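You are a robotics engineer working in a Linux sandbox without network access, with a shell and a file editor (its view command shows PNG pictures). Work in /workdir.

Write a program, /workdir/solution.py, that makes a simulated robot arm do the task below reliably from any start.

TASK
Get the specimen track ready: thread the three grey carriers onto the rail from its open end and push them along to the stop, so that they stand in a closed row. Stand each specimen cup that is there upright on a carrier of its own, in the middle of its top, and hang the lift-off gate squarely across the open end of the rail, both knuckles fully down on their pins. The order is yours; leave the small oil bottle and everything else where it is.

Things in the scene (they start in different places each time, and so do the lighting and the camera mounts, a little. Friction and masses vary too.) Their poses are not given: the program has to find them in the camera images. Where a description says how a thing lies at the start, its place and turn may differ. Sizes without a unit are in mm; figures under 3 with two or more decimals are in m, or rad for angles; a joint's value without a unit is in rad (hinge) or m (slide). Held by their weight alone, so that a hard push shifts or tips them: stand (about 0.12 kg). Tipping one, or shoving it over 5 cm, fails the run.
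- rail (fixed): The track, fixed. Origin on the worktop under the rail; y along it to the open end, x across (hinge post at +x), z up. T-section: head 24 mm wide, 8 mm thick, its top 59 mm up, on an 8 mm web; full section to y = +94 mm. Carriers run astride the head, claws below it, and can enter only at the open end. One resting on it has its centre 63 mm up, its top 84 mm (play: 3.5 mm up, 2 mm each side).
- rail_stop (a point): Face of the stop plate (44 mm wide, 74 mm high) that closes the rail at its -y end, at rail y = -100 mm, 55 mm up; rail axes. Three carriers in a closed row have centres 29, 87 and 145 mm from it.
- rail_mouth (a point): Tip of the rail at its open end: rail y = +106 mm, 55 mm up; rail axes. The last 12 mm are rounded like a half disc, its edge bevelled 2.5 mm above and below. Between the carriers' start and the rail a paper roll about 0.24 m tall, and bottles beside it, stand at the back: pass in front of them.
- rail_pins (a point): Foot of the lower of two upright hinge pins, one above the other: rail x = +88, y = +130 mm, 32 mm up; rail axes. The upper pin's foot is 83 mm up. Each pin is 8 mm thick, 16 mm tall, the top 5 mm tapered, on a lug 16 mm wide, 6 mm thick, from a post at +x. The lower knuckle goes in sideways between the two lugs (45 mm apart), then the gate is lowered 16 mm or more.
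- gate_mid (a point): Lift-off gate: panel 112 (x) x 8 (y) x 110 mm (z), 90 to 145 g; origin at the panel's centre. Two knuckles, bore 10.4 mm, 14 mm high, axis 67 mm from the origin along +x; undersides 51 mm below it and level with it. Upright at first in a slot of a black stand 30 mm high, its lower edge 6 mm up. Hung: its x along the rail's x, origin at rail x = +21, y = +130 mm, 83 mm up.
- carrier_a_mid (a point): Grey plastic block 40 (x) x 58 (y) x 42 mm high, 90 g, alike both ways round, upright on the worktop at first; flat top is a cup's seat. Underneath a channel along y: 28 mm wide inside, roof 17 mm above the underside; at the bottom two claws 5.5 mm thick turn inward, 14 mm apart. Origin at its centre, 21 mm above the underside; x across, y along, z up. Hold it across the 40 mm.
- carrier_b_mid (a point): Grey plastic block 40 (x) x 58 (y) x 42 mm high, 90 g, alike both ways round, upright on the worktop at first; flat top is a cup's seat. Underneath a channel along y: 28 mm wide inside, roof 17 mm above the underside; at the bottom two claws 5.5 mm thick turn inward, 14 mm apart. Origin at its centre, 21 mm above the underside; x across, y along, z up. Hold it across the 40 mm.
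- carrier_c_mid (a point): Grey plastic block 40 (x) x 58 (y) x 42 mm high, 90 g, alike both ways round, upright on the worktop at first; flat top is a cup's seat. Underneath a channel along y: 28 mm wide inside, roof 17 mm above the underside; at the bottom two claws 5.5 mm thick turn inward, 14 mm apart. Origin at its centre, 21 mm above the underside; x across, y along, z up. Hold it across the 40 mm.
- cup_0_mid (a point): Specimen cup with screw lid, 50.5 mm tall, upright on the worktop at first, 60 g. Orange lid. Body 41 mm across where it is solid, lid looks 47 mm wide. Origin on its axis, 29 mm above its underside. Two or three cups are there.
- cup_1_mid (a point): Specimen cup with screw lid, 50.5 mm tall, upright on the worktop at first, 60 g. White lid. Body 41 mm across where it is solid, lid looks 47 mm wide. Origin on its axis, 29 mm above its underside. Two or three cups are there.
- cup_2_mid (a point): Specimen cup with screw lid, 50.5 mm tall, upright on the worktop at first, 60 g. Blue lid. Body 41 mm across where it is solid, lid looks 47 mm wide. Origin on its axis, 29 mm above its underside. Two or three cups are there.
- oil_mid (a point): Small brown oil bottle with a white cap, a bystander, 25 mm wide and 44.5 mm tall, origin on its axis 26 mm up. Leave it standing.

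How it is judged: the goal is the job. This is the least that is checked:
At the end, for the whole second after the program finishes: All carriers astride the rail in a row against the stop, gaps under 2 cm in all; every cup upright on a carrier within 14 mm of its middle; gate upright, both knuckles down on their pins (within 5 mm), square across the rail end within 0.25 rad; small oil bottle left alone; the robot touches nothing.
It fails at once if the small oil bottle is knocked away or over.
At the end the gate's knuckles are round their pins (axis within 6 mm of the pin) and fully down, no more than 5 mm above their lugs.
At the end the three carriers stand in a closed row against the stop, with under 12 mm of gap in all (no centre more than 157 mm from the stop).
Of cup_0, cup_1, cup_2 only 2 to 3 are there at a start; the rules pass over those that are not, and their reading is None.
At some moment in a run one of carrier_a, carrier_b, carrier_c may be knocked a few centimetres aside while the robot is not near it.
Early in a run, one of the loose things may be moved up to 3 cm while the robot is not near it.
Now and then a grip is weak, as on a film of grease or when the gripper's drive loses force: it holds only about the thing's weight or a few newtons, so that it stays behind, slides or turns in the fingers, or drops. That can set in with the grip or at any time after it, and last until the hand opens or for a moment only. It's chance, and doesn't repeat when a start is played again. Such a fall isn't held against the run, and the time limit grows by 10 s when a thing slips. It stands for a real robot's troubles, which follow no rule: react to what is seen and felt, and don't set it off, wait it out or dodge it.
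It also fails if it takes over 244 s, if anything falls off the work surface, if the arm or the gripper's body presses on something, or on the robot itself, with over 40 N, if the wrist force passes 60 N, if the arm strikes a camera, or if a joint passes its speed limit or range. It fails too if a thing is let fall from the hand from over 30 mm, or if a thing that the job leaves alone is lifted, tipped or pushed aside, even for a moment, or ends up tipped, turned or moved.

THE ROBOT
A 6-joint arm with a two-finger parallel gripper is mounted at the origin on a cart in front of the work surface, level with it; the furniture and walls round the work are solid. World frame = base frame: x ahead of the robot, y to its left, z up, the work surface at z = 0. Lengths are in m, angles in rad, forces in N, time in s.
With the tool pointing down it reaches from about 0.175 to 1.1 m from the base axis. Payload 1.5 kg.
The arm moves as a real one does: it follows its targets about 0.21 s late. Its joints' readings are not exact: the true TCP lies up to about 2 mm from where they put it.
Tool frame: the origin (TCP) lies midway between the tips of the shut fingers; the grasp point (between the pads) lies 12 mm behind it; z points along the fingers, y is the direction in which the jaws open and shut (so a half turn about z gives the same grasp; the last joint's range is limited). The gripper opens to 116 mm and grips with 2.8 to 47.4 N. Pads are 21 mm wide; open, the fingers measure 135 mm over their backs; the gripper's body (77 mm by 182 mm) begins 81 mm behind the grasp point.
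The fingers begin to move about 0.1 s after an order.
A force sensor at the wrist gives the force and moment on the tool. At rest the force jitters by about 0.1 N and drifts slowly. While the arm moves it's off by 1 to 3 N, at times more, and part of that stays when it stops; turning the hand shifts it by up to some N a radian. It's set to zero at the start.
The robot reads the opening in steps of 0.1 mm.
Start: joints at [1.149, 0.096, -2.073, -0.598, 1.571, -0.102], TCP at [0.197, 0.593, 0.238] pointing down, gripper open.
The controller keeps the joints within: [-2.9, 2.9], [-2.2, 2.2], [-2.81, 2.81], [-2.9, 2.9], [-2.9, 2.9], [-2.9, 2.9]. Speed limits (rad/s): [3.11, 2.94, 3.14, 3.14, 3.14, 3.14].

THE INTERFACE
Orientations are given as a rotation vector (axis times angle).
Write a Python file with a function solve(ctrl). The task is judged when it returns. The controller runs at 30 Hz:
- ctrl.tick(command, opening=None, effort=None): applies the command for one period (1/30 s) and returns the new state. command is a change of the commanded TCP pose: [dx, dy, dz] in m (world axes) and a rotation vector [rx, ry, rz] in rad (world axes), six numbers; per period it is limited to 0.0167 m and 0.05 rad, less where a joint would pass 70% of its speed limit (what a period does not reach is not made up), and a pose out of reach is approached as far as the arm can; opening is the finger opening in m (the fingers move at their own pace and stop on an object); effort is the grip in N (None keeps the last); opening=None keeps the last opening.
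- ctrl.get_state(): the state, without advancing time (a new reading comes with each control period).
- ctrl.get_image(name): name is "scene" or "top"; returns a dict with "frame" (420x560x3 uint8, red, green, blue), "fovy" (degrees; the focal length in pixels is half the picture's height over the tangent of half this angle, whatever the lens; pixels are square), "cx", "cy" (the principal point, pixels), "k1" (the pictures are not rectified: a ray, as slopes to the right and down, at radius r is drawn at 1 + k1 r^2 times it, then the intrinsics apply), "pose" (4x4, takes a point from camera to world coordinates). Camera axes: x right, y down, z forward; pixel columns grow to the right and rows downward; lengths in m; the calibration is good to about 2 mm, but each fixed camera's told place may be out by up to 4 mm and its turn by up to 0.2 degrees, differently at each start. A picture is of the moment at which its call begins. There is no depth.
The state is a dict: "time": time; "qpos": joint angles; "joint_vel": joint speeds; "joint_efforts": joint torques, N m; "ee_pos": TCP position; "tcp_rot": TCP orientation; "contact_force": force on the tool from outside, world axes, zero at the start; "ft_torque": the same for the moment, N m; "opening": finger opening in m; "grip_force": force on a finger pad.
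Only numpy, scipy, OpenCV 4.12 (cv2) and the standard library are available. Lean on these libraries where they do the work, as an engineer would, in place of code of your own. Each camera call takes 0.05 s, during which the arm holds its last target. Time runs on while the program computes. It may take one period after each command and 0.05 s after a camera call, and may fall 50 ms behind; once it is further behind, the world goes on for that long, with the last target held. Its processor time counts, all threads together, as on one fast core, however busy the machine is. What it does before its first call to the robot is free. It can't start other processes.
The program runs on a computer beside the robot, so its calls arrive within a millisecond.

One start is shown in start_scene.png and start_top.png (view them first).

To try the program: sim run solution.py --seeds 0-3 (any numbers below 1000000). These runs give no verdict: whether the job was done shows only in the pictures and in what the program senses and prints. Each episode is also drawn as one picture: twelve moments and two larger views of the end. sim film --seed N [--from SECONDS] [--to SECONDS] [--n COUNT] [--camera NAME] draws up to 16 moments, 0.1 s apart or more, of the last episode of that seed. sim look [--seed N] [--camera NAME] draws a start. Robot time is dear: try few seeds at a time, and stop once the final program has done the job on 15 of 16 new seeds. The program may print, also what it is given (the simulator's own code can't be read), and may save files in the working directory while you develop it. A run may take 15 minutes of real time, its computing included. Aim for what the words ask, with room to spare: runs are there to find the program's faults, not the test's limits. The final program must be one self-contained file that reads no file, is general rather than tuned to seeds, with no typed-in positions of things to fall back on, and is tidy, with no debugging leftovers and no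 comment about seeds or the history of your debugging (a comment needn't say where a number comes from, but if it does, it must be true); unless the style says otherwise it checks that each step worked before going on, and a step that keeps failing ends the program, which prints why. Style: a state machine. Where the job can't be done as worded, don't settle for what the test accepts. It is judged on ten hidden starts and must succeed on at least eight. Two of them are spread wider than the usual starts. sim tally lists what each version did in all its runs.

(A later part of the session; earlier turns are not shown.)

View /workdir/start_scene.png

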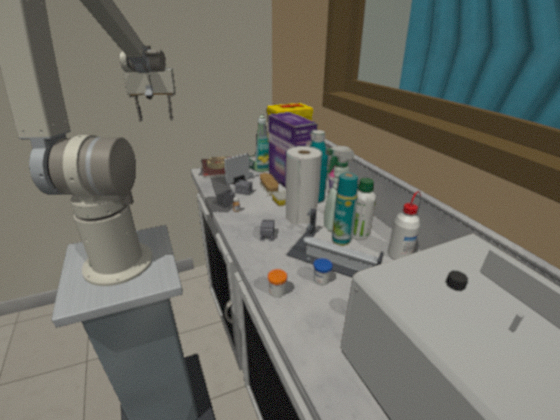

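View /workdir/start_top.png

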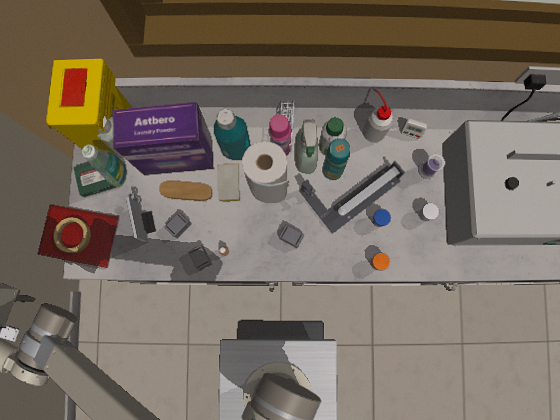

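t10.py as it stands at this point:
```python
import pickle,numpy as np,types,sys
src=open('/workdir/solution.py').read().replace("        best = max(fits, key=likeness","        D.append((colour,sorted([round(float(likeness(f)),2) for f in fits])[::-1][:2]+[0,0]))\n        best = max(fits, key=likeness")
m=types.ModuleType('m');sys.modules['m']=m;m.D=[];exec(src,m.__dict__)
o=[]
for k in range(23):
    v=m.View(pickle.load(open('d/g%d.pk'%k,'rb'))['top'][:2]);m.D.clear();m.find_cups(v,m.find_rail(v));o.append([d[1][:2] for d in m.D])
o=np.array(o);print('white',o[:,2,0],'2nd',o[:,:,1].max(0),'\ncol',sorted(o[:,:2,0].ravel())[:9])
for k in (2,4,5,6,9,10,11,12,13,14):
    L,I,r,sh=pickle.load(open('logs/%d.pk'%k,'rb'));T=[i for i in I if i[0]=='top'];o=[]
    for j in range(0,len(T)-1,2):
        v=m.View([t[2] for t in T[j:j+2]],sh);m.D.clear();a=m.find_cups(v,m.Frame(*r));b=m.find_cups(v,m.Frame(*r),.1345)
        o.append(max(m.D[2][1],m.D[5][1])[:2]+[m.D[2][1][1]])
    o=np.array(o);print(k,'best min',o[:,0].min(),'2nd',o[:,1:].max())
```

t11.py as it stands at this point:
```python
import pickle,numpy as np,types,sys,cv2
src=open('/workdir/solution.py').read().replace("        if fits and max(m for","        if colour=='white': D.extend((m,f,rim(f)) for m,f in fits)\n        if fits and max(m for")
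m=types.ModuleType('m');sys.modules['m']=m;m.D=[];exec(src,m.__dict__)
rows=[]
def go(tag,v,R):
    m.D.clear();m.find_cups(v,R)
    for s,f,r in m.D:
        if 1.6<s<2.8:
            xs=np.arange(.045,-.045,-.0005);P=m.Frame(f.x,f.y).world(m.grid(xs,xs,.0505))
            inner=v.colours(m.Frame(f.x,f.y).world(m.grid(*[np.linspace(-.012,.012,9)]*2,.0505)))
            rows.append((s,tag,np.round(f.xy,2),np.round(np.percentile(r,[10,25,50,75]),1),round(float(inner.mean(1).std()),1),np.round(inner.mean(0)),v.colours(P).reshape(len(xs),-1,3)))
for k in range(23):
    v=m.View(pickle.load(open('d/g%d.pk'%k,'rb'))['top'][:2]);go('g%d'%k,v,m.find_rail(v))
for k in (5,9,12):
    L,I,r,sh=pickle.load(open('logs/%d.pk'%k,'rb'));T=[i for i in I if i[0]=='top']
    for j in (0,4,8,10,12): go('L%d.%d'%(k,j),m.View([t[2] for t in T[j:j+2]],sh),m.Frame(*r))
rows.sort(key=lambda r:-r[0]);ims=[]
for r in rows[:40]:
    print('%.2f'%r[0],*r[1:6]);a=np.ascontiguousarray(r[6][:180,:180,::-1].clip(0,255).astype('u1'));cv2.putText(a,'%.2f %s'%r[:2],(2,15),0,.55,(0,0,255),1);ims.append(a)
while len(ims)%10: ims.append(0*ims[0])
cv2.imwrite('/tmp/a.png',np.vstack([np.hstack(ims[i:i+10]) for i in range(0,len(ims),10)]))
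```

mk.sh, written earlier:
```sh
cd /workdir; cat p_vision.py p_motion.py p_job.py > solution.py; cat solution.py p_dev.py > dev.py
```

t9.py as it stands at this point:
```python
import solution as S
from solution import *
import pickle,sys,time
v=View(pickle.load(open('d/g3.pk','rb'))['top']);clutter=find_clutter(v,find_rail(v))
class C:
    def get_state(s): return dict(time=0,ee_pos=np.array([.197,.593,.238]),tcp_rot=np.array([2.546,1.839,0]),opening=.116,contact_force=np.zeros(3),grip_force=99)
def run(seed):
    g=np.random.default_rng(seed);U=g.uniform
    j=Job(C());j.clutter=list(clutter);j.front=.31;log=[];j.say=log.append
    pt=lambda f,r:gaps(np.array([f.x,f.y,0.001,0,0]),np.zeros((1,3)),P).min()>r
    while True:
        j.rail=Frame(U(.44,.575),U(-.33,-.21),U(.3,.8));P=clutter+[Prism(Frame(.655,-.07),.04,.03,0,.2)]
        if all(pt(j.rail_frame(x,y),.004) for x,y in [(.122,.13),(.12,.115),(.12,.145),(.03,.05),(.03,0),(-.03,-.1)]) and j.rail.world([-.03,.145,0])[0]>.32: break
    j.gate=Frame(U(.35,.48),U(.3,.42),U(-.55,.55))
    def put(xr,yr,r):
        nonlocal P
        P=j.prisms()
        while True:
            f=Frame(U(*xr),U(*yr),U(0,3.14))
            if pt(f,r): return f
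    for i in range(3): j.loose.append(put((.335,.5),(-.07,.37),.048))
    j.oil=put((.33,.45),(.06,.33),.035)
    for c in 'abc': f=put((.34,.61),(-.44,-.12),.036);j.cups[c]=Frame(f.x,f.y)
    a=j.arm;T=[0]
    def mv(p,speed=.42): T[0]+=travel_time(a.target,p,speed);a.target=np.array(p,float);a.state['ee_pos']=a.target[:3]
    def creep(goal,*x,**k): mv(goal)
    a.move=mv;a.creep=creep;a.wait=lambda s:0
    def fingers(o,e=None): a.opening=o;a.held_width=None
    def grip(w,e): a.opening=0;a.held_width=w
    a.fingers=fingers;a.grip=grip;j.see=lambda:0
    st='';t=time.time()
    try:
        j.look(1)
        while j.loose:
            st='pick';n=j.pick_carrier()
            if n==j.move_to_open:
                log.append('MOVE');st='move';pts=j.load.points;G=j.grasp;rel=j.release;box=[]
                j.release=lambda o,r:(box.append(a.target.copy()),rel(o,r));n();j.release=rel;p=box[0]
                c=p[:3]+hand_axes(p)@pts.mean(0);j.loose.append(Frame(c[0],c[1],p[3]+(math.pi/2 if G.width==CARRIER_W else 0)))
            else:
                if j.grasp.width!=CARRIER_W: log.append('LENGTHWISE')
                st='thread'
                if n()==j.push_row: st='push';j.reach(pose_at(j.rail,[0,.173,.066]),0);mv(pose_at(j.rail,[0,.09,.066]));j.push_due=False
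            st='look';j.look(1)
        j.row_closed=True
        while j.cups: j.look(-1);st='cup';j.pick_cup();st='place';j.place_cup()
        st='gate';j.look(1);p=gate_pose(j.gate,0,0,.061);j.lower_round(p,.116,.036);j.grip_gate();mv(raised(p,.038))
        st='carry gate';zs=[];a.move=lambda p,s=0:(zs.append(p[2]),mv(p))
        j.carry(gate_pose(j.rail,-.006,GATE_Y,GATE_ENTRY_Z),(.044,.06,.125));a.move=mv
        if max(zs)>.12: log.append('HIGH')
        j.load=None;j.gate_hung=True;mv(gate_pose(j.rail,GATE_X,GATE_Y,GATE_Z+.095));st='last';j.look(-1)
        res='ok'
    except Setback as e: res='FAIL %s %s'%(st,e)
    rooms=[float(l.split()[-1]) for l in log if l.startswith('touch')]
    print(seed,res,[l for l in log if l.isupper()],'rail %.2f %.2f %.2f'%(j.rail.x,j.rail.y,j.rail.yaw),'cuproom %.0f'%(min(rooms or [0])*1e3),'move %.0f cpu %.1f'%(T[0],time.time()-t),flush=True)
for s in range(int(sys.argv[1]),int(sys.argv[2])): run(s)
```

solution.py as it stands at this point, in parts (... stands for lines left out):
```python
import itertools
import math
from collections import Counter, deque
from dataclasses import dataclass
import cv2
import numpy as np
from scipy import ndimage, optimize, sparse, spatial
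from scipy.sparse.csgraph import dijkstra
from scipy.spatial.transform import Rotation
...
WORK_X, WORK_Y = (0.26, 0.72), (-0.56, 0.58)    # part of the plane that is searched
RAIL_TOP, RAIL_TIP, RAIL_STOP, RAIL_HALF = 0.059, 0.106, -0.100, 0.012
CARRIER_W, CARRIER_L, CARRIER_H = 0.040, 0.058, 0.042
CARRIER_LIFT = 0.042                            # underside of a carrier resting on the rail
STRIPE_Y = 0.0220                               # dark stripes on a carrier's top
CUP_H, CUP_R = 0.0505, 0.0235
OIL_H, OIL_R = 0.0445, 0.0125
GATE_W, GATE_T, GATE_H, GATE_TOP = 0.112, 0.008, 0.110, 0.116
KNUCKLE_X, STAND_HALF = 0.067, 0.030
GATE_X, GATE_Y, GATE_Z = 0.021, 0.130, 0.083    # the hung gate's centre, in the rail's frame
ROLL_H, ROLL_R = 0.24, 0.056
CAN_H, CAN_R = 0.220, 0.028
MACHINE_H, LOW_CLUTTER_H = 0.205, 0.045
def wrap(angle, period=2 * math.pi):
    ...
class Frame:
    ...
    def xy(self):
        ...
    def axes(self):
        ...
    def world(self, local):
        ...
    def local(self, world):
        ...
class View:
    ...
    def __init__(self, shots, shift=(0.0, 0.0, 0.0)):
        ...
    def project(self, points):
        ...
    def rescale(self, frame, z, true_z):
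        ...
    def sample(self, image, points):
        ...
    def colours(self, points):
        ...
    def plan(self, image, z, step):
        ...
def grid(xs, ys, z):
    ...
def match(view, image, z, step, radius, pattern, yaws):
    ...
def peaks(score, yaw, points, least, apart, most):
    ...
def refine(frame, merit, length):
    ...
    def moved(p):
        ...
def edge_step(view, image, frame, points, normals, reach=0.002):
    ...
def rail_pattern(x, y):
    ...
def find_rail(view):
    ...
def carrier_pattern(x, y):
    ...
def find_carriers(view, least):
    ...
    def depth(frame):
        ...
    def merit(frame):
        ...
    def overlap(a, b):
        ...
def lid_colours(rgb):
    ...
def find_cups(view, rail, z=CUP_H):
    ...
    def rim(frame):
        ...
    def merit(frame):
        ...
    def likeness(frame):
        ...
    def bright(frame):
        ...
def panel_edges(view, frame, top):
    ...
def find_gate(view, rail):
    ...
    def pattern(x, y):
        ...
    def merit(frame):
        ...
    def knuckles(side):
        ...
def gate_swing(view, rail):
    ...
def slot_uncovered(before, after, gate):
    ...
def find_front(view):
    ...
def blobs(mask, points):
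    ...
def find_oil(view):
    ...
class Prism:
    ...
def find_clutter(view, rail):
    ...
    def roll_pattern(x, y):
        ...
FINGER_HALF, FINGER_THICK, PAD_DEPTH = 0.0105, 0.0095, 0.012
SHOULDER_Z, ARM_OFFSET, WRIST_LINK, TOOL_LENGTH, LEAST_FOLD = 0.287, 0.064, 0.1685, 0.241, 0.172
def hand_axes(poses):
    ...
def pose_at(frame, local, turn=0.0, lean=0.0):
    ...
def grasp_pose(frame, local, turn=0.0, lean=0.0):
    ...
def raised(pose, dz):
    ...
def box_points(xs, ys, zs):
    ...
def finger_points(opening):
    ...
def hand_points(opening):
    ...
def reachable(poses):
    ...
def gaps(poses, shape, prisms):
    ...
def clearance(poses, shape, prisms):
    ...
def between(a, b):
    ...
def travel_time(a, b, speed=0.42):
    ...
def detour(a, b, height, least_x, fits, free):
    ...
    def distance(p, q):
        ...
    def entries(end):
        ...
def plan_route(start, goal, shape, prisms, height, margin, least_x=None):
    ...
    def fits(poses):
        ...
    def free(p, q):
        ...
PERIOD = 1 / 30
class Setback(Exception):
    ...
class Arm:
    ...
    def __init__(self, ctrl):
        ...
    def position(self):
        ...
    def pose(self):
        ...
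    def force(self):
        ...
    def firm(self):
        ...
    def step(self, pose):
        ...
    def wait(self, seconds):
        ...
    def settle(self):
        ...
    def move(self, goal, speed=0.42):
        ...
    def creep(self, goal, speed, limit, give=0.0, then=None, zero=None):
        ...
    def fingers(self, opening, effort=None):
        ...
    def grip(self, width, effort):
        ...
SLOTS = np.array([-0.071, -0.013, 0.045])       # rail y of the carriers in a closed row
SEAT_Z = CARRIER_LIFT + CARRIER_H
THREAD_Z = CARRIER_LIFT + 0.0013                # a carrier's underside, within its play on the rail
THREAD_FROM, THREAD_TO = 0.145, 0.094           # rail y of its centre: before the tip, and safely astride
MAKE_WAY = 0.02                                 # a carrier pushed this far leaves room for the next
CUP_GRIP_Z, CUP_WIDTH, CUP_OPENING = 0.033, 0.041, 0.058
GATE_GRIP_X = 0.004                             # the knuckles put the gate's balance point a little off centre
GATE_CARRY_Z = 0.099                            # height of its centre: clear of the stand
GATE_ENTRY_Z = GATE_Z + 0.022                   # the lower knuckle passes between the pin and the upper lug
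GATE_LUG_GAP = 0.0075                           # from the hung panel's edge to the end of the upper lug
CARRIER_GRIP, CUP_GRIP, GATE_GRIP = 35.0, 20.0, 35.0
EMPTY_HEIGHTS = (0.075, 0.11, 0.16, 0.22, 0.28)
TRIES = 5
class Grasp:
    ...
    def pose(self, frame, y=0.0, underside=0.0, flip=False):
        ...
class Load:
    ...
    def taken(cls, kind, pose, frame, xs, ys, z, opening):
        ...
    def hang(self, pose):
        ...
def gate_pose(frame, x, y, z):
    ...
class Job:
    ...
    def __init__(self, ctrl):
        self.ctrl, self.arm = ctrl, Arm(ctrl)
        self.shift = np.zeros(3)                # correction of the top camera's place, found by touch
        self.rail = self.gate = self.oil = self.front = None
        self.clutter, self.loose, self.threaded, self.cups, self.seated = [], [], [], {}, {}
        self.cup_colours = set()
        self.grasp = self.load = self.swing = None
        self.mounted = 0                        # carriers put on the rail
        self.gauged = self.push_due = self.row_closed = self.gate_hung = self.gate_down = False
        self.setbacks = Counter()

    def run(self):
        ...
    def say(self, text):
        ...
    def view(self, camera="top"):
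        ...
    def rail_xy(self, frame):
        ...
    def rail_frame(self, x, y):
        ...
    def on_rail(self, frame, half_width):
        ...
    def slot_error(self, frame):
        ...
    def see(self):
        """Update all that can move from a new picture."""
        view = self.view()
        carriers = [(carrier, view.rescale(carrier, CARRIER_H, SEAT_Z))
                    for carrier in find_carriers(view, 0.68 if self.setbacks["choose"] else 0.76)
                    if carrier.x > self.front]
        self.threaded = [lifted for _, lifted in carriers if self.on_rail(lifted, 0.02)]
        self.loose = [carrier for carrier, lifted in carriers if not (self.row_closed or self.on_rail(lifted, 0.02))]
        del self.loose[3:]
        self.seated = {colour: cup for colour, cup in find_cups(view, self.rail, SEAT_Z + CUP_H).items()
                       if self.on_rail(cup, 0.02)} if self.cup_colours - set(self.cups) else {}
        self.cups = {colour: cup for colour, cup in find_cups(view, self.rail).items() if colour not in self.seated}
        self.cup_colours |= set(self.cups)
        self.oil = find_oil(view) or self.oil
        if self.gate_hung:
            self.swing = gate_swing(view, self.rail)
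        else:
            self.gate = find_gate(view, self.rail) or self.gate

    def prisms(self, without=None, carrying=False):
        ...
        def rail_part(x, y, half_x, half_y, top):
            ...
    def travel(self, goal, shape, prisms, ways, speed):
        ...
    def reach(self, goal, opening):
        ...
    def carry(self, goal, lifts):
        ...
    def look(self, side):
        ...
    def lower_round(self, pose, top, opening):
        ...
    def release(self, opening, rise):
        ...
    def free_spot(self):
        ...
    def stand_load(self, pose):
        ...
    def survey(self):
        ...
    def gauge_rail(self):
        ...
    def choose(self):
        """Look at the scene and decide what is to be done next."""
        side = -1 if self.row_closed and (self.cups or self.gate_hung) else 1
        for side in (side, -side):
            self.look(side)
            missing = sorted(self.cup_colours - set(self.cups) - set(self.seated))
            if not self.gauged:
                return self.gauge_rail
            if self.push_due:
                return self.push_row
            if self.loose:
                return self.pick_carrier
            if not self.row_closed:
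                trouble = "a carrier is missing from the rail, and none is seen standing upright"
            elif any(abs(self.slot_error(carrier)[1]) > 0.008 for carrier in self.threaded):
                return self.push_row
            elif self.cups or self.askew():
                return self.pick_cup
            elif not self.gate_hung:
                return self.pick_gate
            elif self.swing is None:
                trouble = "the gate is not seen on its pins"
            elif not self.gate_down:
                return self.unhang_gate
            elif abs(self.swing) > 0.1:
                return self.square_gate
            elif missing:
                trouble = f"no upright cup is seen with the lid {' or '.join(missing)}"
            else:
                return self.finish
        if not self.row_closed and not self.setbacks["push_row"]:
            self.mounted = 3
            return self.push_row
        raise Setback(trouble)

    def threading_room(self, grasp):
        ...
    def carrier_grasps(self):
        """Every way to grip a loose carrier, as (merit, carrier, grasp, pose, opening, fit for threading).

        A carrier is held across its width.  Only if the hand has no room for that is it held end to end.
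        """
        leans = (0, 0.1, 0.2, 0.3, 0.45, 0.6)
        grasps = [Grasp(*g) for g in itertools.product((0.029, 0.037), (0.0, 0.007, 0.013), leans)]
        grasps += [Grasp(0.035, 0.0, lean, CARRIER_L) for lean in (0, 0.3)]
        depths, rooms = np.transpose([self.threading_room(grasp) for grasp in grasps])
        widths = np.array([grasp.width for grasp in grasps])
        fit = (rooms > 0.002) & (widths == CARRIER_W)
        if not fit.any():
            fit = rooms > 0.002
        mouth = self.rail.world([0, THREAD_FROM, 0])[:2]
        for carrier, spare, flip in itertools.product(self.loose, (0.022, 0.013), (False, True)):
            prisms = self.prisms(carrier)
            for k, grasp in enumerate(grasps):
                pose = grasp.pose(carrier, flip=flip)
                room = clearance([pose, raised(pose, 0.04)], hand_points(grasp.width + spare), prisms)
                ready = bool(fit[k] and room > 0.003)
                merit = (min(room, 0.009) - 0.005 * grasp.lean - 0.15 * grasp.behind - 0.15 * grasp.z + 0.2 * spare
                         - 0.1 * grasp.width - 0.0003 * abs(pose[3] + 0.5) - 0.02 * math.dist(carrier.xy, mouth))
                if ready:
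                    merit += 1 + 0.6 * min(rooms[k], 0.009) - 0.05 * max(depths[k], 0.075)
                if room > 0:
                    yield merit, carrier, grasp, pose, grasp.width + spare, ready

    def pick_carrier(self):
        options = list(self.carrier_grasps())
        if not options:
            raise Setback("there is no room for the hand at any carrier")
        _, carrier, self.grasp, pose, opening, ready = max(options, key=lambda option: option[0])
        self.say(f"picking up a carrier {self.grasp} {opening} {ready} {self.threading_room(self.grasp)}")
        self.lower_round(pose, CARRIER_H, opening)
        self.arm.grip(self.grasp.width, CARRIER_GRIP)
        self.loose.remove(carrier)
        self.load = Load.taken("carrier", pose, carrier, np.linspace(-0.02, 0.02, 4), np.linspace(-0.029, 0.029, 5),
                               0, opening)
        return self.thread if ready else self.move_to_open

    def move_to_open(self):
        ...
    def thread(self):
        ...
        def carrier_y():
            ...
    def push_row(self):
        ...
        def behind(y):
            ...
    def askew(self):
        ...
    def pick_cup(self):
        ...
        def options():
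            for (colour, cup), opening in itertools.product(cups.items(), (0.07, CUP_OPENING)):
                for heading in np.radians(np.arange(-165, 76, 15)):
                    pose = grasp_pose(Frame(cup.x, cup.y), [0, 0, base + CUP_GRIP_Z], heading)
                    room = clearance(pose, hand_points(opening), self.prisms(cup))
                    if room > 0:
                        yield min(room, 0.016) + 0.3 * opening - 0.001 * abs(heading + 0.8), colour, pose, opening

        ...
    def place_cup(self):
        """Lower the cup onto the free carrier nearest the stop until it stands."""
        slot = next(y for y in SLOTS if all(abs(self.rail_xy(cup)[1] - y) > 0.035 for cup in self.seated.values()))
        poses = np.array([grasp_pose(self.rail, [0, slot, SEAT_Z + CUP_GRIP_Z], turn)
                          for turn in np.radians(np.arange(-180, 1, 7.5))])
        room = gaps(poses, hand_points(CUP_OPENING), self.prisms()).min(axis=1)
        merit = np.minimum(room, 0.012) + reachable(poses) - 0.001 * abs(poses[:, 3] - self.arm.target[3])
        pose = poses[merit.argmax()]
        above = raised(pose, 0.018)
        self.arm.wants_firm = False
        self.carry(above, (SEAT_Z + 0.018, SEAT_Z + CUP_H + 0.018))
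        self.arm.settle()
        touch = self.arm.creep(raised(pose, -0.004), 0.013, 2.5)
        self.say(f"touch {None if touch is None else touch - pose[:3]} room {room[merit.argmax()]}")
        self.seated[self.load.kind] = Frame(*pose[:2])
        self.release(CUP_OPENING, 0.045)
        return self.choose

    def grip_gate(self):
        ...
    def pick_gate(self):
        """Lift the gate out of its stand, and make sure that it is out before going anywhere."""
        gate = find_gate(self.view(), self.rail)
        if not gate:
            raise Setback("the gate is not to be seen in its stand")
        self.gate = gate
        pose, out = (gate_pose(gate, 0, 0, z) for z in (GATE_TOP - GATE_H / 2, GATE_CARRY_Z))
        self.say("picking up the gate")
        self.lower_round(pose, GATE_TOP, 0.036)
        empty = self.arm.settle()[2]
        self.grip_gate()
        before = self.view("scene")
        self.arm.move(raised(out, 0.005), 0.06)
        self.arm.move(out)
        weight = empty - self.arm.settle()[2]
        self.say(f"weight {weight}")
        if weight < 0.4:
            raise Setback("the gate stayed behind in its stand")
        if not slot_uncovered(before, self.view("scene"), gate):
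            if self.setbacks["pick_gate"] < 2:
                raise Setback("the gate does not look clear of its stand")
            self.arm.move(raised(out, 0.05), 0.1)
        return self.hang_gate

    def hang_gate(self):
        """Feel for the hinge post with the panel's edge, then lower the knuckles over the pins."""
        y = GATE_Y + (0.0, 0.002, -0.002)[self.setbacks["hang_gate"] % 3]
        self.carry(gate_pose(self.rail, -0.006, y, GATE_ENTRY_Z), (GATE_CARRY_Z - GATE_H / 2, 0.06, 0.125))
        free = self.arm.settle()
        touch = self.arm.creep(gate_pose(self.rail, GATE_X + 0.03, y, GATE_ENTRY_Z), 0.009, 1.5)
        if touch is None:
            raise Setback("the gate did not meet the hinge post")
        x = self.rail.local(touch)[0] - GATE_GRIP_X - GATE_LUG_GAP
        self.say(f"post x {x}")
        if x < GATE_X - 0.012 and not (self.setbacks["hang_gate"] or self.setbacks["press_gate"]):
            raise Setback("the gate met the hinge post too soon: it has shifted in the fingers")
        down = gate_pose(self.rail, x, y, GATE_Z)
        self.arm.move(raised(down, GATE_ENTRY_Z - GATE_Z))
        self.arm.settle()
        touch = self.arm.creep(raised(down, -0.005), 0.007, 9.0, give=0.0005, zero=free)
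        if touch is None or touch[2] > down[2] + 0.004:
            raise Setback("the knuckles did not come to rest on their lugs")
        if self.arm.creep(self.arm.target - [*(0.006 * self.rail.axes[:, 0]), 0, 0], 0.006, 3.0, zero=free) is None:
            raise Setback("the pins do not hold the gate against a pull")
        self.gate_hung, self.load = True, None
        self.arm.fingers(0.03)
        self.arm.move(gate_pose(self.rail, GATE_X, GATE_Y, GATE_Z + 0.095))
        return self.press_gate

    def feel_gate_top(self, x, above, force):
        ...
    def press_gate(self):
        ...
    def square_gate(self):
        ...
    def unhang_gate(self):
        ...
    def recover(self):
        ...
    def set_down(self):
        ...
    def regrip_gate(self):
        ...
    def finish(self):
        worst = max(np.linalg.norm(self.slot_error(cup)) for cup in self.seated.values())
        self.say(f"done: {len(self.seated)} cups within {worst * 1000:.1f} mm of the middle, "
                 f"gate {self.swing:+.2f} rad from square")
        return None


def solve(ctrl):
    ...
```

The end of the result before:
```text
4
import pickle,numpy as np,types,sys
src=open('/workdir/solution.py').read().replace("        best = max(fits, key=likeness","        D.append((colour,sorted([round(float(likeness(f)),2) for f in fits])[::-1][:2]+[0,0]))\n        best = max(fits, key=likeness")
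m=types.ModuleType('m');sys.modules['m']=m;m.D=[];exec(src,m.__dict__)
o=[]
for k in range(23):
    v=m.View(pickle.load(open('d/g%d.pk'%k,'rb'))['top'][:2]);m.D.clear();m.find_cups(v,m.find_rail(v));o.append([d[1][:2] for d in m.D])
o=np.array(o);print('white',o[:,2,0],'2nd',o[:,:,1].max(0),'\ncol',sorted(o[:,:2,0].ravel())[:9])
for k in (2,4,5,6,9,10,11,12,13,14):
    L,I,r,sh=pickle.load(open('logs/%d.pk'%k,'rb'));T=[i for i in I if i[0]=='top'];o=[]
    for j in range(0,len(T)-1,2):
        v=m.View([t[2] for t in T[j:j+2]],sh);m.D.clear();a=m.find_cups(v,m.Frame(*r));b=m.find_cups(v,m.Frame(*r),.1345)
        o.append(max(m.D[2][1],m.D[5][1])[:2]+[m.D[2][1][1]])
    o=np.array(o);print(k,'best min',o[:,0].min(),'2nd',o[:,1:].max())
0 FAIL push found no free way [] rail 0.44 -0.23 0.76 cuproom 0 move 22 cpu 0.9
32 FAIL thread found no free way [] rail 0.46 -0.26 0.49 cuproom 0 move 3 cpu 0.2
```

```bash
cd /workdir && python3 t10.py; sed -e 's/    except Setback as e: res=/    except Setback as e:\n        global J;J=j;import traceback;traceback.print_exc();print(log,a.target)\n        res=/' t9.py > t11.py; cat >> t11.py <<'E'
j=J
for p in j.prisms(carrying=True): print(np.round([p.frame.x,p.frame.y,p.frame.yaw,p.half_x,p.half_y,p.radius,p.top],3))
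E
python3 t11.py 0 1; python3 t11.py 32 33
```

```text
white [4.23 1.44 3.43 4.04 3.   3.32 2.99 3.73 3.15 3.62 3.85 3.6  4.07 4.15
 3.93 3.84 0.96 3.49 3.77 3.58 3.46 4.12 3.05] 2nd [0.   0.   2.06] 
col [np.float64(0.0), np.float64(0.0), np.float64(0.0), np.float64(0.0), np.float64(0.0), np.float64(0.0), np.float64(3.25), np.float64(3.32), np.float64(3.37)]
2 best min 2.99 2nd 1.86
4 best min 4.06 2nd 1.56
5 best min 3.46 2nd 1.98
6 best min 3.58 2nd 1.58
9 best min 2.8 2nd 1.51
10 best min 3.65 2nd 2.18
11 best min 3.91 2nd 1.98
12 best min 2.93 2nd 2.05
13 best min 3.98 2nd 1.67
14 best min 3.8 2nd 2.02
['picking up a carrier Grasp(z=0.029, behind=0.0, lean=0, width=0.04) 0.062 True (np.float64(-0.062000000000000194), np.float64(0.05))', 'carrier threaded to rail y = -62 mm', 'picking up a carrier Grasp(z=0.029, behind=0.0, lean=0, width=0.04) 0.062 True (np.float64(-0.005000000000000143), np.float64(0.05))', 'carrier threaded to rail y = -5 mm', 'picking up a carrier Grasp(z=0.037, behind=0.013, lean=0, width=0.04) 0.062 True (np.float64(0.05499999999999991), np.float64(0.05))', 'carrier threaded to rail y = 55 mm'] [ 0.39556341 -0.18294936  0.1083     -0.81441854  0.        ]
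0 FAIL push found no free way [] rail 0.44 -0.23 0.76 cuproom 0 move 22 cpu 0.9
[0.584 0.028 0.    0.    0.    0.056 0.24 ]
[ 0.62  -0.152  0.     0.     0.     0.028  0.22 ]
[0.688 0.131 1.571 0.049 0.03  0.    0.045]
[ 0.662 -0.169  1.571  0.037  0.056  0.     0.045]
[0.572 0.532 1.492 0.048 0.023 0.    0.045]
[0.564 0.265 1.506 0.076 0.026 0.    0.045]
[0.425 0.528 1.411 0.063 0.074 0.    0.045]
[ 0.49  -0.672  0.     0.3    0.205  0.     0.205]
[ 0.44  -0.23   0.756  0.012  0.103  0.     0.059]
[ 0.514 -0.308  0.756  0.022  0.004  0.     0.074]
[ 0.427 -0.216  0.756  0.03   0.125  0.     0.006]
[ 0.397 -0.097  0.756  0.06   0.016  0.     0.006]
[ 0.427 -0.068  0.756  0.022  0.009  0.     0.1  ]
[0.429 0.388 0.048 0.03  0.03  0.    0.03 ]
[ 0.471 -0.155  0.     0.     0.     0.024  0.05 ]
[ 0.58  -0.367  0.     0.     0.     0.024  0.05 ]
[ 0.431 -0.392  0.     0.     0.     0.024  0.05 ]
[ 0.434 -0.223  0.756  0.02   0.112  0.     0.084]
[0.345 0.241 2.032 0.    0.    0.022 0.11 ]
[0.429 0.388 0.048 0.056 0.006 0.002 0.116]
['picking up a carrier Grasp(z=0.037, behind=0.0, lean=0, width=0.04) 0.062 True (np.float64(-0.062000000000000194), np.float64(0.05))'] [ 0.34599984 -0.00430553  0.025      -0.54450232  0.        ]
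32 FAIL thread found no free way [] rail 0.46 -0.26 0.49 cuproom 0 move 3 cpu 0.2
[0.584 0.028 0.    0.    0.    0.056 0.24 ]
[ 0.62  -0.152  0.     0.     0.     0.028  0.22 ]
[0.688 0.131 1.571 0.049 0.03  0.    0.045]
[ 0.662 -0.169  1.571  0.037  0.056  0.     0.045]
[0.572 0.532 1.492 0.048 0.023 0.    0.045]
[0.564 0.265 1.506 0.076 0.026 0.    0.045]
[0.425 0.528 1.411 0.063 0.074 0.    0.045]
[ 0.49  -0.672  0.     0.3    0.205  0.     0.205]
[ 0.46  -0.259  0.489  0.012  0.103  0.     0.059]
[ 0.51  -0.353  0.489  0.022  0.004  0.     0.074]
[ 0.451 -0.242  0.489  0.03   0.125  0.     0.006]
[ 0.454 -0.118  0.489  0.06   0.016  0.     0.006]
[ 0.491 -0.099  0.489  0.022  0.009  0.     0.1  ]
[0.392 0.382 0.519 0.03  0.03  0.    0.03 ]
[0.411 0.07  1.704 0.02  0.029 0.    0.042]
[0.395 0.19  0.146 0.02  0.029 0.    0.042]
[ 0.574 -0.402  0.     0.     0.     0.024  0.05 ]
[ 0.608 -0.281  0.     0.     0.     0.024  0.05 ]
[ 0.555 -0.149  0.     0.     0.     0.024  0.05 ]
[0.42  0.278 2.252 0.    0.    0.022 0.11 ]
[0.392 0.382 0.519 0.056 0.006 0.002 0.116]
Traceback (most recent call last):
  File "/workdir/t11.py", line 43, in run
    if n()==j.push_row: st='push';j.reach(pose_at(j.rail,[0,.173,.066]),0);mv(pose_at(j.rail,[0,.09,.066]));j.push_due=False
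                                  ~~~~~~~^^^^^^^^^^^^^^^^^^^^^^^^^^^^^^^^^
  File "/workdir/solution.py", line 856, in reach
    self.travel(goal, shape, self.prisms(), ways, 0.42)
    ~~~~~~~~~~~^^^^^^^^^^^^^^^^^^^^^^^^^^^^^^^^^^^^^^^^
  File "/workdir/solution.py", line 849, in travel
    raise Setback("found no free way")
solution.Setback: found no free way
Traceback (most recent call last):
  File "/workdir/t11.py", line 43, in run
    if n()==j.push_row: st='push';j.reach(pose_at(j.rail,[0,.173,.066]),0);mv(pose_at(j.rail,[0,.09,.066]));j.push_due=False
       ~^^
  File "/workdir/solution.py", line 1052, in thread
    self.carry(start, (0.016, 0.058, 0.125))
    ~~~~~~~~~~^^^^^^^^^^^^^^^^^^^^^^^^^^^^^^
  File "/workdir/solution.py", line 862, in carry
    self.travel(goal, shape, self.prisms(carrying=True), ways, 0.28)
    ~~~~~~~~~~~^^^^^^^^^^^^^^^^^^^^^^^^^^^^^^^^^^^^^^^^^^^^^^^^^^^^^
  File "/workdir/solution.py", line 849, in travel
    raise Setback("found no free way")
solution.Setback: found no free way
```

```bash
cd /workdir && cat >> t11.py <<'E'
start=j.arm.target;goal=j.grasp.pose(j.rail,THREAD_FROM,THREAD_Z);print(start,goal)
shape=np.vstack([hand_points(.04), j.load.points]);P=j.prisms(carrying=True)
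for h in (.041,.083,.15):
    a,b=(raised(p,max(h-p[2],0)) for p in (start,goal))
    for n,(p,q) in dict(up=(start,a),down=(goal,b),across=(a,b)).items():
        B=between(p,q);print(h,n,reachable(B).astype(int),gaps(B,shape,P).min(1).round(3))
print(np.round(gaps([start,goal],shape,P),3))
def behind(y): return pose_at(Frame(.4423,-.232,.756), [0, y + CARRIER_L / 2 + FINGER_THICK, RAIL_TOP + 0.007])
for y in (.135,.122,.11): print(y,reachable(between(behind(y), raised(behind(y), 0.1))))
for z in (.025,.05,.08,.12,.16,.2,.28):
  print(z,[min(x for x in np.arange(.2,.4,.002) if reachable(np.array([[x,0,z,0,l]]))[0]).round(3) for l in (0,-.1,-.2,.3)])
E
python3 t11.py 32 33 2>/dev/null | tail -36
```

```text
[0.564 0.265 1.506 0.076 0.026 0.    0.045]
[0.425 0.528 1.411 0.063 0.074 0.    0.045]
[ 0.49  -0.672  0.     0.3    0.205  0.     0.205]
[ 0.46  -0.259  0.489  0.012  0.103  0.     0.059]
[ 0.51  -0.353  0.489  0.022  0.004  0.     0.074]
[ 0.451 -0.242  0.489  0.03   0.125  0.     0.006]
[ 0.454 -0.118  0.489  0.06   0.016  0.     0.006]
[ 0.491 -0.099  0.489  0.022  0.009  0.     0.1  ]
[0.392 0.382 0.519 0.03  0.03  0.    0.03 ]
[0.411 0.07  1.704 0.02  0.029 0.    0.042]
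[0.395 0.19  0.146 0.02  0.029 0.    0.042]
[ 0.574 -0.402  0.     0.     0.     0.024  0.05 ]
[ 0.608 -0.281  0.     0.     0.     0.024  0.05 ]
[ 0.555 -0.149  0.     0.     0.     0.024  0.05 ]
[0.42  0.278 2.252 0.    0.    0.022 0.11 ]
[0.392 0.382 0.519 0.056 0.006 0.002 0.116]
[ 0.34599984 -0.00430553  0.025      -0.54450232  0.        ] [ 0.39357533 -0.13329659  0.0683     -1.08222855  0.        ]
0.041 up [1 1 0] [0.033 0.033 0.033]
0.041 down [1 1] [0.01 0.01]
0.041 across [0 1 1 1 1 1 1 1 1 1 1 1 1 1] [0.033 0.039 0.045 0.05  0.05  0.048 0.038 0.028 0.027 0.029 0.031 0.03
 0.02  0.01 ]
0.083 up [1 0 0 1 1] [0.033 0.033 0.033 0.033 0.041]
0.083 down [1 1] [0.01 0.01]
0.083 across [1 1 1 1 1 1 1 1 1 1 1 1 1 1] [0.041 0.041 0.045 0.05  0.05  0.05  0.05  0.05  0.05  0.049 0.039 0.03
 0.02  0.01 ]
0.15 up [1 0 0 1 1 1 1 1 1 1] [0.033 0.033 0.033 0.033 0.039 0.044 0.044 0.05  0.05  0.05 ]
0.15 down [1 1 1 1 1 1 1] [0.01  0.01  0.012 0.025 0.039 0.05  0.05 ]
0.15 across [1 1 1 1 1 1 1 1 1 1 1 1 1 1] [0.05 0.05 0.05 0.05 0.05 0.05 0.05 0.05 0.05 0.05 0.05 0.05 0.05 0.05]
[[0.119 0.05  0.05  0.05  0.05  0.05  0.05  0.05  0.116 0.05  0.099 0.1
  0.125 0.05  0.033 0.083 0.05  0.05  0.05  0.05  0.05 ]
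 [0.1   0.114 0.05  0.05  0.05  0.05  0.05  0.05  0.01  0.05  0.037 0.037
  0.05  0.05  0.121 0.05  0.05  0.05  0.107 0.05  0.05 ]]
0.135 [False False  True  True  True  True  True  True]
0.122 [ True  True  True  True  True  True  True  True]
0.11 [ True  True  True  True  True  True  True  True]
0.025 [np.float64(0.346), np.float64(0.322), np.float64(0.296), np.float64(0.392)]
```

```bash
cd /workdir && python3 - <<'E'
p=open('p_job.py').read()
def rep(a,b):
    global p
    assert p.count(a)==1,a
    p=p.replace(a,b)
rep("room = clearance([pose, raised(pose, 0.04)], hand_points","room = clearance(between(pose, raised(pose, 0.04)), hand_points")
rep("room = clearance(pose, hand_points(opening), self.prisms(cup))","room = clearance(between(pose, raised(pose, 0.04)), hand_points(opening), self.prisms(cup))")
rep('''self.say(f"picking up a carrier {self.grasp} {opening} {ready} {self.threading_room(self.grasp)}")''','''self.say("picking up a carrier" + ("" if ready else ", to move it into the open first"))''')
rep('''        touch = self.arm.creep(raised(pose, -0.004), 0.013, 2.5)
        self.say(f"touch {None if touch is None else touch - pose[:3]} room {room[merit.argmax()]}")
''','''        self.arm.creep(raised(pose, -0.004), 0.013, 2.5)
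''')
rep('''        self.say(f"weight {weight}")\n''','')
rep('''        self.say(f"post x {x}")\n''','')
open('p_job.py','w').write(p)
p=open('p_vision.py').read()
p='''"""Get the specimen track ready: thread three carriers onto the rail, stand the cups on them, hang the gate.

The top camera finds the things; touching the rail corrects the camera; the force sensor guides the
threading, the closing of the row and the hanging of the gate.  The class Job holds the state machine.
"""
'''+p
open('p_vision.py','w').write(p)
E
sh mk.sh; sed -i 's/j.reach(pose_at(j.rail,\[0,.173,.066\]),0)/j.reach(pose_at(j.rail,[0,.16,.066]),0)/' t9.py
for a in 0 40 80 120; do python3 t9.py $a $((a+40)) > /tmp/t9_$a.txt 2>&1 & done; wait; cat /tmp/t9_{0,40,80,120}.txt | grep -v " ok "; cat /tmp/t9_{0,40,80,120}.txt | awk '{print $NF}' | sort -n | tail -3; grep -c . /tmp/t9_{0,40,80,120}.txt; awk 'length>120' solution.py; python3 -m pyflakes solution.py 2>&1 | head; grep -n "print\|seed" solution.py
```

```text
156 FAIL cup there is no room for the hand at any cup [] rail 0.46 -0.33 0.35 cuproom 0 move 33 cpu 0.9
2.1
2.1
2.2
/tmp/t9_0.txt:40
/tmp/t9_40.txt:40
/tmp/t9_80.txt:40
/tmp/t9_120.txt:40
781:        print(f"{self.arm.state['time']:6.1f} s  {text}")
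```

```bash
cd /workdir && python3 t11.py 156 157 2>/dev/null | head -24 | cut -c1-200 | tail -22; python3 - <<'E'
import ast,re
s=open('/workdir/solution.py').read()
t=ast.parse(s)
names=set()
for n in ast.walk(t):
    if isinstance(n,(ast.FunctionDef,ast.ClassDef)): names.add(n.name)
    if isinstance(n,ast.Name) and isinstance(n.ctx,ast.Store): names.add(n.id)
    if isinstance(n,ast.Attribute) and isinstance(n.ctx,ast.Store): names.add(n.attr)
    if isinstance(n,ast.alias): names.add(n.asname or n.name)
print([n for n in names if len(re.findall(r'\b'+n+r'\b',s))<2])
E
```

```bash
cd /workdir && time sim run solution.py --seeds 100-103 > r100.txt 2>&1; cat r100.txt | cut -c1-220; cat ends.py
```

```text
156 FAIL cup there is no room for the hand at any cup [] rail 0.46 -0.33 0.35 cuproom 0 move 33 cpu 0.9
[0.584 0.028 0.    0.    0.    0.056 0.24 ]
[ 0.62  -0.152  0.     0.     0.     0.028  0.22 ]
[0.688 0.131 1.571 0.049 0.03  0.    0.045]
[ 0.662 -0.169  1.571  0.037  0.056  0.     0.045]
[0.572 0.532 1.492 0.048 0.023 0.    0.045]
[0.564 0.265 1.506 0.076 0.026 0.    0.045]
[0.425 0.528 1.411 0.063 0.074 0.    0.045]
[ 0.49  -0.672  0.     0.3    0.205  0.     0.205]
[ 0.458 -0.327  0.349  0.012  0.103  0.     0.059]
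[ 0.494 -0.427  0.349  0.022  0.004  0.     0.074]
[ 0.451 -0.309  0.349  0.03   0.125  0.     0.006]
[ 0.471 -0.187  0.349  0.06   0.016  0.     0.006]
[ 0.51  -0.172  0.349  0.022  0.009  0.     0.1  ]
[0.36  0.331 0.281 0.03  0.03  0.    0.03 ]
[ 0.413 -0.421  0.     0.     0.     0.024  0.05 ]
[ 0.354 -0.406  0.     0.     0.     0.024  0.05 ]
[ 0.483 -0.396  0.     0.     0.     0.024  0.134]
[ 0.463 -0.342  0.349  0.02   0.087  0.     0.084]
[0.435 0.3   2.061 0.    0.    0.022 0.11 ]
[0.36  0.331 0.281 0.056 0.006 0.002 0.116]
[ 0.255 -0.23   0.17   0.     0.   ] [ 0.40919139 -0.19318845  0.0603     -1.22214946  0.        ]
['solve']
```

```text
seed 100: ran (177.34 s, 6.91 s of it while the program computed)
  peaks (forces smoothed over 0.04 s; joint_speed as a share of its limit): {'wrist_N': 12.07, 'joint_speed': 0.55}
  printed:
       7.4 s  rail x corrected by 2.4 mm
      11.0 s  rail y corrected by 4.4 mm
      13.4 s  picking up a carrier
      25.4 s  carrier threaded to rail y = 94 mm
      36.7 s  picking up a carrier
      50.8 s  carrier threaded to rail y = 94 mm
      62.1 s  picking up a carrier
      76.5 s  carrier threaded to rail y = 94 mm
      85.0 s  row closed, its end +0.4 mm from its place
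      86.6 s  picking up the white cup
      99.1 s  picking up the orange cup
     112.8 s  picking up the blue cup
     119.2 s  pick_cup: the grip weakened to 16.8 N
     125.6 s  picking up the blue cup
     142.2 s  picking up the gate
     174.4 s  gate hung: top -2.4 mm from its height, 2.5 mm lower at the free end
     175.6 s  done: 3 cups within 3.5 mm of the middle, gate -0.03 rad from square
seed 101: ran (150.74 s, 6.14 s of it while the program computed)
  peaks (forces smoothed over 0.04 s; joint_speed as a share of its limit): {'wrist_N': 11.75, 'joint_speed': 0.49}
  printed:
       6.9 s  rail x corrected by -2.1 mm
      11.2 s  rail y corrected by -0.6 mm
      13.6 s  picking up a carrier
      30.2 s  carrier threaded to rail y = -62 mm
      33.7 s  picking up a carrier
      49.4 s  carrier threaded to rail y = -5 mm
      52.7 s  picking up a carrier
      66.7 s  carrier threaded to rail y = 55 mm
      75.2 s  row closed, its end +0.5 mm from its place
      76.7 s  picking up the white cup
      89.3 s  picking up the orange cup
     101.2 s  picking up the blue cup
     115.7 s  picking up the gate
     147.8 s  gate hung: top -2.4 mm from its height, 2.4 mm lower at the free end
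     148.9 s  done: 3 cups within 3.8 mm of the middle, gate -0.03 rad from square
seed 102: ran (166.43 s, 6.0 s of it while the program computed)
  peaks (forces smoothed over 0.04 s; joint_speed as a share of its limit): {'wrist_N': 15.49, 'joint_speed': 0.53}
  printed:
       6.1 s  rail x corrected by -6.3 mm
      10.3 s  rail y corrected by 0.2 mm
      12.6 s  picking up a carrier
      29.0 s  carrier threaded to rail y = -62 mm
      32.3 s  picking up a carrier
      47.5 s  carrier threaded to rail y = -5 mm
      50.6 s  picking up a carrier
      64.2 s  carrier threaded to rail y = 55 mm
      72.8 s  row closed, its end +0.3 mm from its place
      74.2 s  picking up the white cup
      85.9 s  picking up the blue cup
      99.3 s  picking up the orange cup
     114.3 s  picking up the gate
     121.6 s  pick_gate: the grip weakened to 19.7 N
     125.4 s  picking up the gate
     135.3 s  hang_gate: the grip weakened to 27.2 N
     163.7 s  gate hung: top -2.3 mm from its height, 2.5 mm lower at the free end
     164.7 s  done: 3 cups within 1.6 mm of the middle, gate -0.05 rad from square
seed 103: ran (161.08 s, 6.98 s of it while the program computed)
  peaks (forces smoothed over 0.04 s; joint_speed as a share of its limit): {'wrist_N': 14.91, 'joint_speed': 0.5}
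  printed:
       6.4 s  rail x corrected by -6.1 mm
      11.6 s  rail y corrected by -6.7 mm
      14.1 s  picking up a carrier
      31.0 s  carrier threaded to rail y = -62 mm
      35.1 s  picking up a carrier
      50.5 s  carrier threaded to rail y = -5 mm
      53.8 s  picking up a carrier
      60.5 s  thread: the grip weakened to 14.8 N
      65.4 s  picking up a carrier
      71.7 s  thread: the grip weakened to 18.3 N
      76.0 s  picking up a carrier
      90.4 s  carrier threaded to rail y = 55 mm
      98.9 s  row closed, its end +0.4 mm from its place
     100.3 s  picking up the orange cup
     113.0 s  picking up the blue cup
     126.1 s  picking up the gate
     158.2 s  gate hung: top -2.4 mm from its height, 2.5 mm lower at the free end
     159.3 s  done: 2 cups within 0.7 mm of the middle, gate -0.03 rad from square
seed 100 drawn, picture: /workdir/pics/film_49_100.png
seed 101 drawn, picture: /workdir/pics/film_49_101.png
seed 102 drawn, picture: /workdir/pics/film_49_102.png
seed 103 drawn, picture: /workdir/pics/film_49_103.png
4 run
import sys,glob,os,cv2,numpy as np
out=[]
for s in sys.argv[1:]:
    f=max(glob.glob('pics/film_*_%s.png'%s),key=os.path.getmtime);a=cv2.imread(f)
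    top=a[675+150:675+320,60:500];sc=a[675+180:675+330,600+250:600+440]
    t=np.hstack([cv2.resize(top,(621,240),interpolation=cv2.INTER_CUBIC),cv2.resize(sc,(304,240),interpolation=cv2.INTER_CUBIC)]);cv2.putText(t,s,(5,25),0,.9,(0,0,255),2);out.append(t)
if len(out)%2: out.append(0*out[0])
cv2.imwrite('/tmp/a.png',np.vstack([np.hstack(out[i:i+2]) for i in range(0,len(out),2)]))

real	2m23.727s
user	0m0.025s
sys	0m0.008s
```

```bash
cd /workdir && python3 ends.py 100 101 102 103
```

View /tmp/a.png

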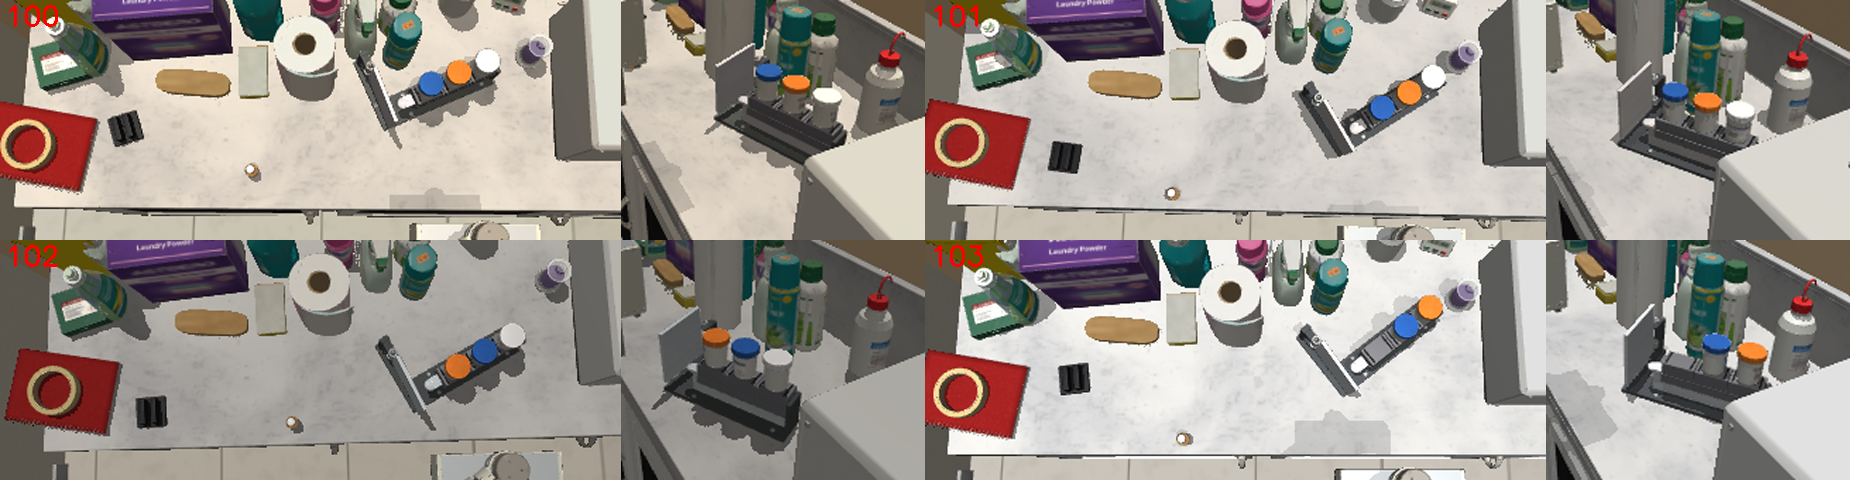

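```bash
cd /workdir && python3 - <<'E'
p=open('p_job.py').read()
def rep(a,b):
    global p
    assert p.count(a)==1,a
    p=p.replace(a,b)
rep('''            elif missing:
                trouble = f"no upright cup is seen with the lid {' or '.join(missing)}"
            else:''','''            else:''')
rep('''            elif not self.gate_hung:
                return self.pick_gate''','''            elif missing:
                trouble = f"no upright cup is seen with the lid {' or '.join(missing)}"
            elif not self.gate_hung:
                return self.pick_gate''')
rep("        self.cup_colours = set()\n","        self.sightings = Counter()              # of each lid colour; a single one may be a false alarm\n")
rep("if self.cup_colours - set(self.cups) else {}","if set(self.sightings) - set(self.cups) else {}")
rep("self.cup_colours |= set(self.cups)","self.sightings.update(self.cups.keys())")
rep("missing = sorted(self.cup_colours - set(self.cups) - set(self.seated))","missing = [colour for colour, count in self.sightings.items()\n                       if count > 1 and colour not in self.cups and colour not in self.seated]")
rep('''        worst = max(np.linalg.norm(self.slot_error(cup)) for cup in self.seated.values())
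''','''        if len(self.seated) < 2:
            raise Setback("fewer than two cups have been found")
        worst = max(np.linalg.norm(self.slot_error(cup)) for cup in self.seated.values())
''')
open('p_job.py','w').write(p)
E
sh mk.sh; grep -n cup_colours solution.py; awk 'length>120' solution.py; md5sum solution.py; sim run solution.py --seeds 104-107 > r104.txt 2>&1; cut -c1-200 r104.txt; python3 ends.py 104 105 106 107
```

View /tmp/a.png

```text
356feaba77be47d093d506353229d6df  solution.py
seed 104: ran (148.27 s, 4.58 s of it while the program computed)
  peaks (forces smoothed over 0.04 s; joint_speed as a share of its limit): {'wrist_N': 12.71, 'joint_speed': 0.68}
  printed:
       7.4 s  rail x corrected by 2.8 mm
      12.0 s  rail y corrected by -2.9 mm
      14.4 s  picking up a carrier
      27.9 s  carrier threaded to rail y = 95 mm
      39.3 s  picking up a carrier
      51.8 s  carrier threaded to rail y = 95 mm
      63.2 s  picking up a carrier
      77.9 s  carrier threaded to rail y = 95 mm
      86.4 s  row closed, its end +0.5 mm from its place
      88.0 s  picking up the white cup
     100.1 s  picking up the blue cup
     114.1 s  picking up the gate
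     145.4 s  gate hung: top -2.4 mm from its height, 2.4 mm lower at the free end
     146.6 s  done: 2 cups within 1.9 mm of the middle, gate -0.06 rad from square
seed 105: ran (158.25 s, 6.08 s of it while the program computed)
  peaks (forces smoothed over 0.04 s; joint_speed as a share of its limit): {'wrist_N': 12.6, 'joint_speed': 0.53}
  printed:
       6.3 s  rail x corrected by -6.4 mm
      11.2 s  rail y corrected by -4.5 mm
      13.6 s  picking up a carrier
      24.6 s  carrier threaded to rail y = 91 mm
      35.9 s  picking up a carrier
      47.8 s  carrier threaded to rail y = 91 mm
      59.1 s  picking up a carrier
      71.6 s  carrier threaded to rail y = 91 mm
      80.1 s  row closed, its end +0.5 mm from its place
      81.6 s  picking up the white cup
      94.3 s  picking up the orange cup
     108.4 s  picking up the blue cup
     123.1 s  picking up the gate
     155.2 s  gate hung: top -2.4 mm from its height, 2.4 mm lower at the free end
     156.4 s  done: 3 cups within 3.0 mm of the middle, gate -0.05 rad from square
seed 106: stopped at 50.58 s: the force at the wrist passed 60 N (50.58 s, 2.23 s of it while the program computed)
  peaks (forces smoothed over 0.04 s; joint_speed as a share of its limit): {'wrist_N': 75.68, 'joint_speed': 0.69}
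  printed:
       7.5 s  rail x corrected by 3.0 mm
      11.7 s  rail y corrected by 0.8 mm
      14.1 s  picking up a carrier
      29.6 s  carrier threaded to rail y = 71 mm
      41.2 s  picking up a carrier
seed 107: ran (150.5 s, 5.73 s of it while the program computed)
  peaks (forces smoothed over 0.04 s; joint_speed as a share of its limit): {'wrist_N': 15.86, 'joint_speed': 0.51}
  printed:
       7.1 s  rail x corrected by -0.3 mm
      10.9 s  rail y corrected by 2.7 mm
      13.3 s  picking up a carrier
      31.2 s  carrier threaded to rail y = -62 mm
      34.6 s  picking up a carrier
      52.6 s  carrier threaded to rail y = -5 mm
      55.8 s  picking up a carrier, to move it into the open first
      67.8 s  picking up a carrier
      79.9 s  carrier threaded to rail y = 55 mm
      88.5 s  row closed, its end +0.3 mm from its place
      89.8 s  picking up the blue cup
     102.2 s  picking up the white cup
     115.3 s  picking up the gate
     147.6 s  gate hung: top -2.4 mm from its height, 2.4 mm lower at the free end
     148.7 s  done: 2 cups within 2.0 mm of the middle, gate -0.03 rad from square
seed 104 drawn, picture: /workdir/pics/film_53_104.png
seed 105 drawn, picture: /workdir/pics/film_53_105.png
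seed 106 drawn, picture: /workdir/pics/film_53_106.png
seed 107 drawn, picture: /workdir/pics/film_53_107.png
4 run
```

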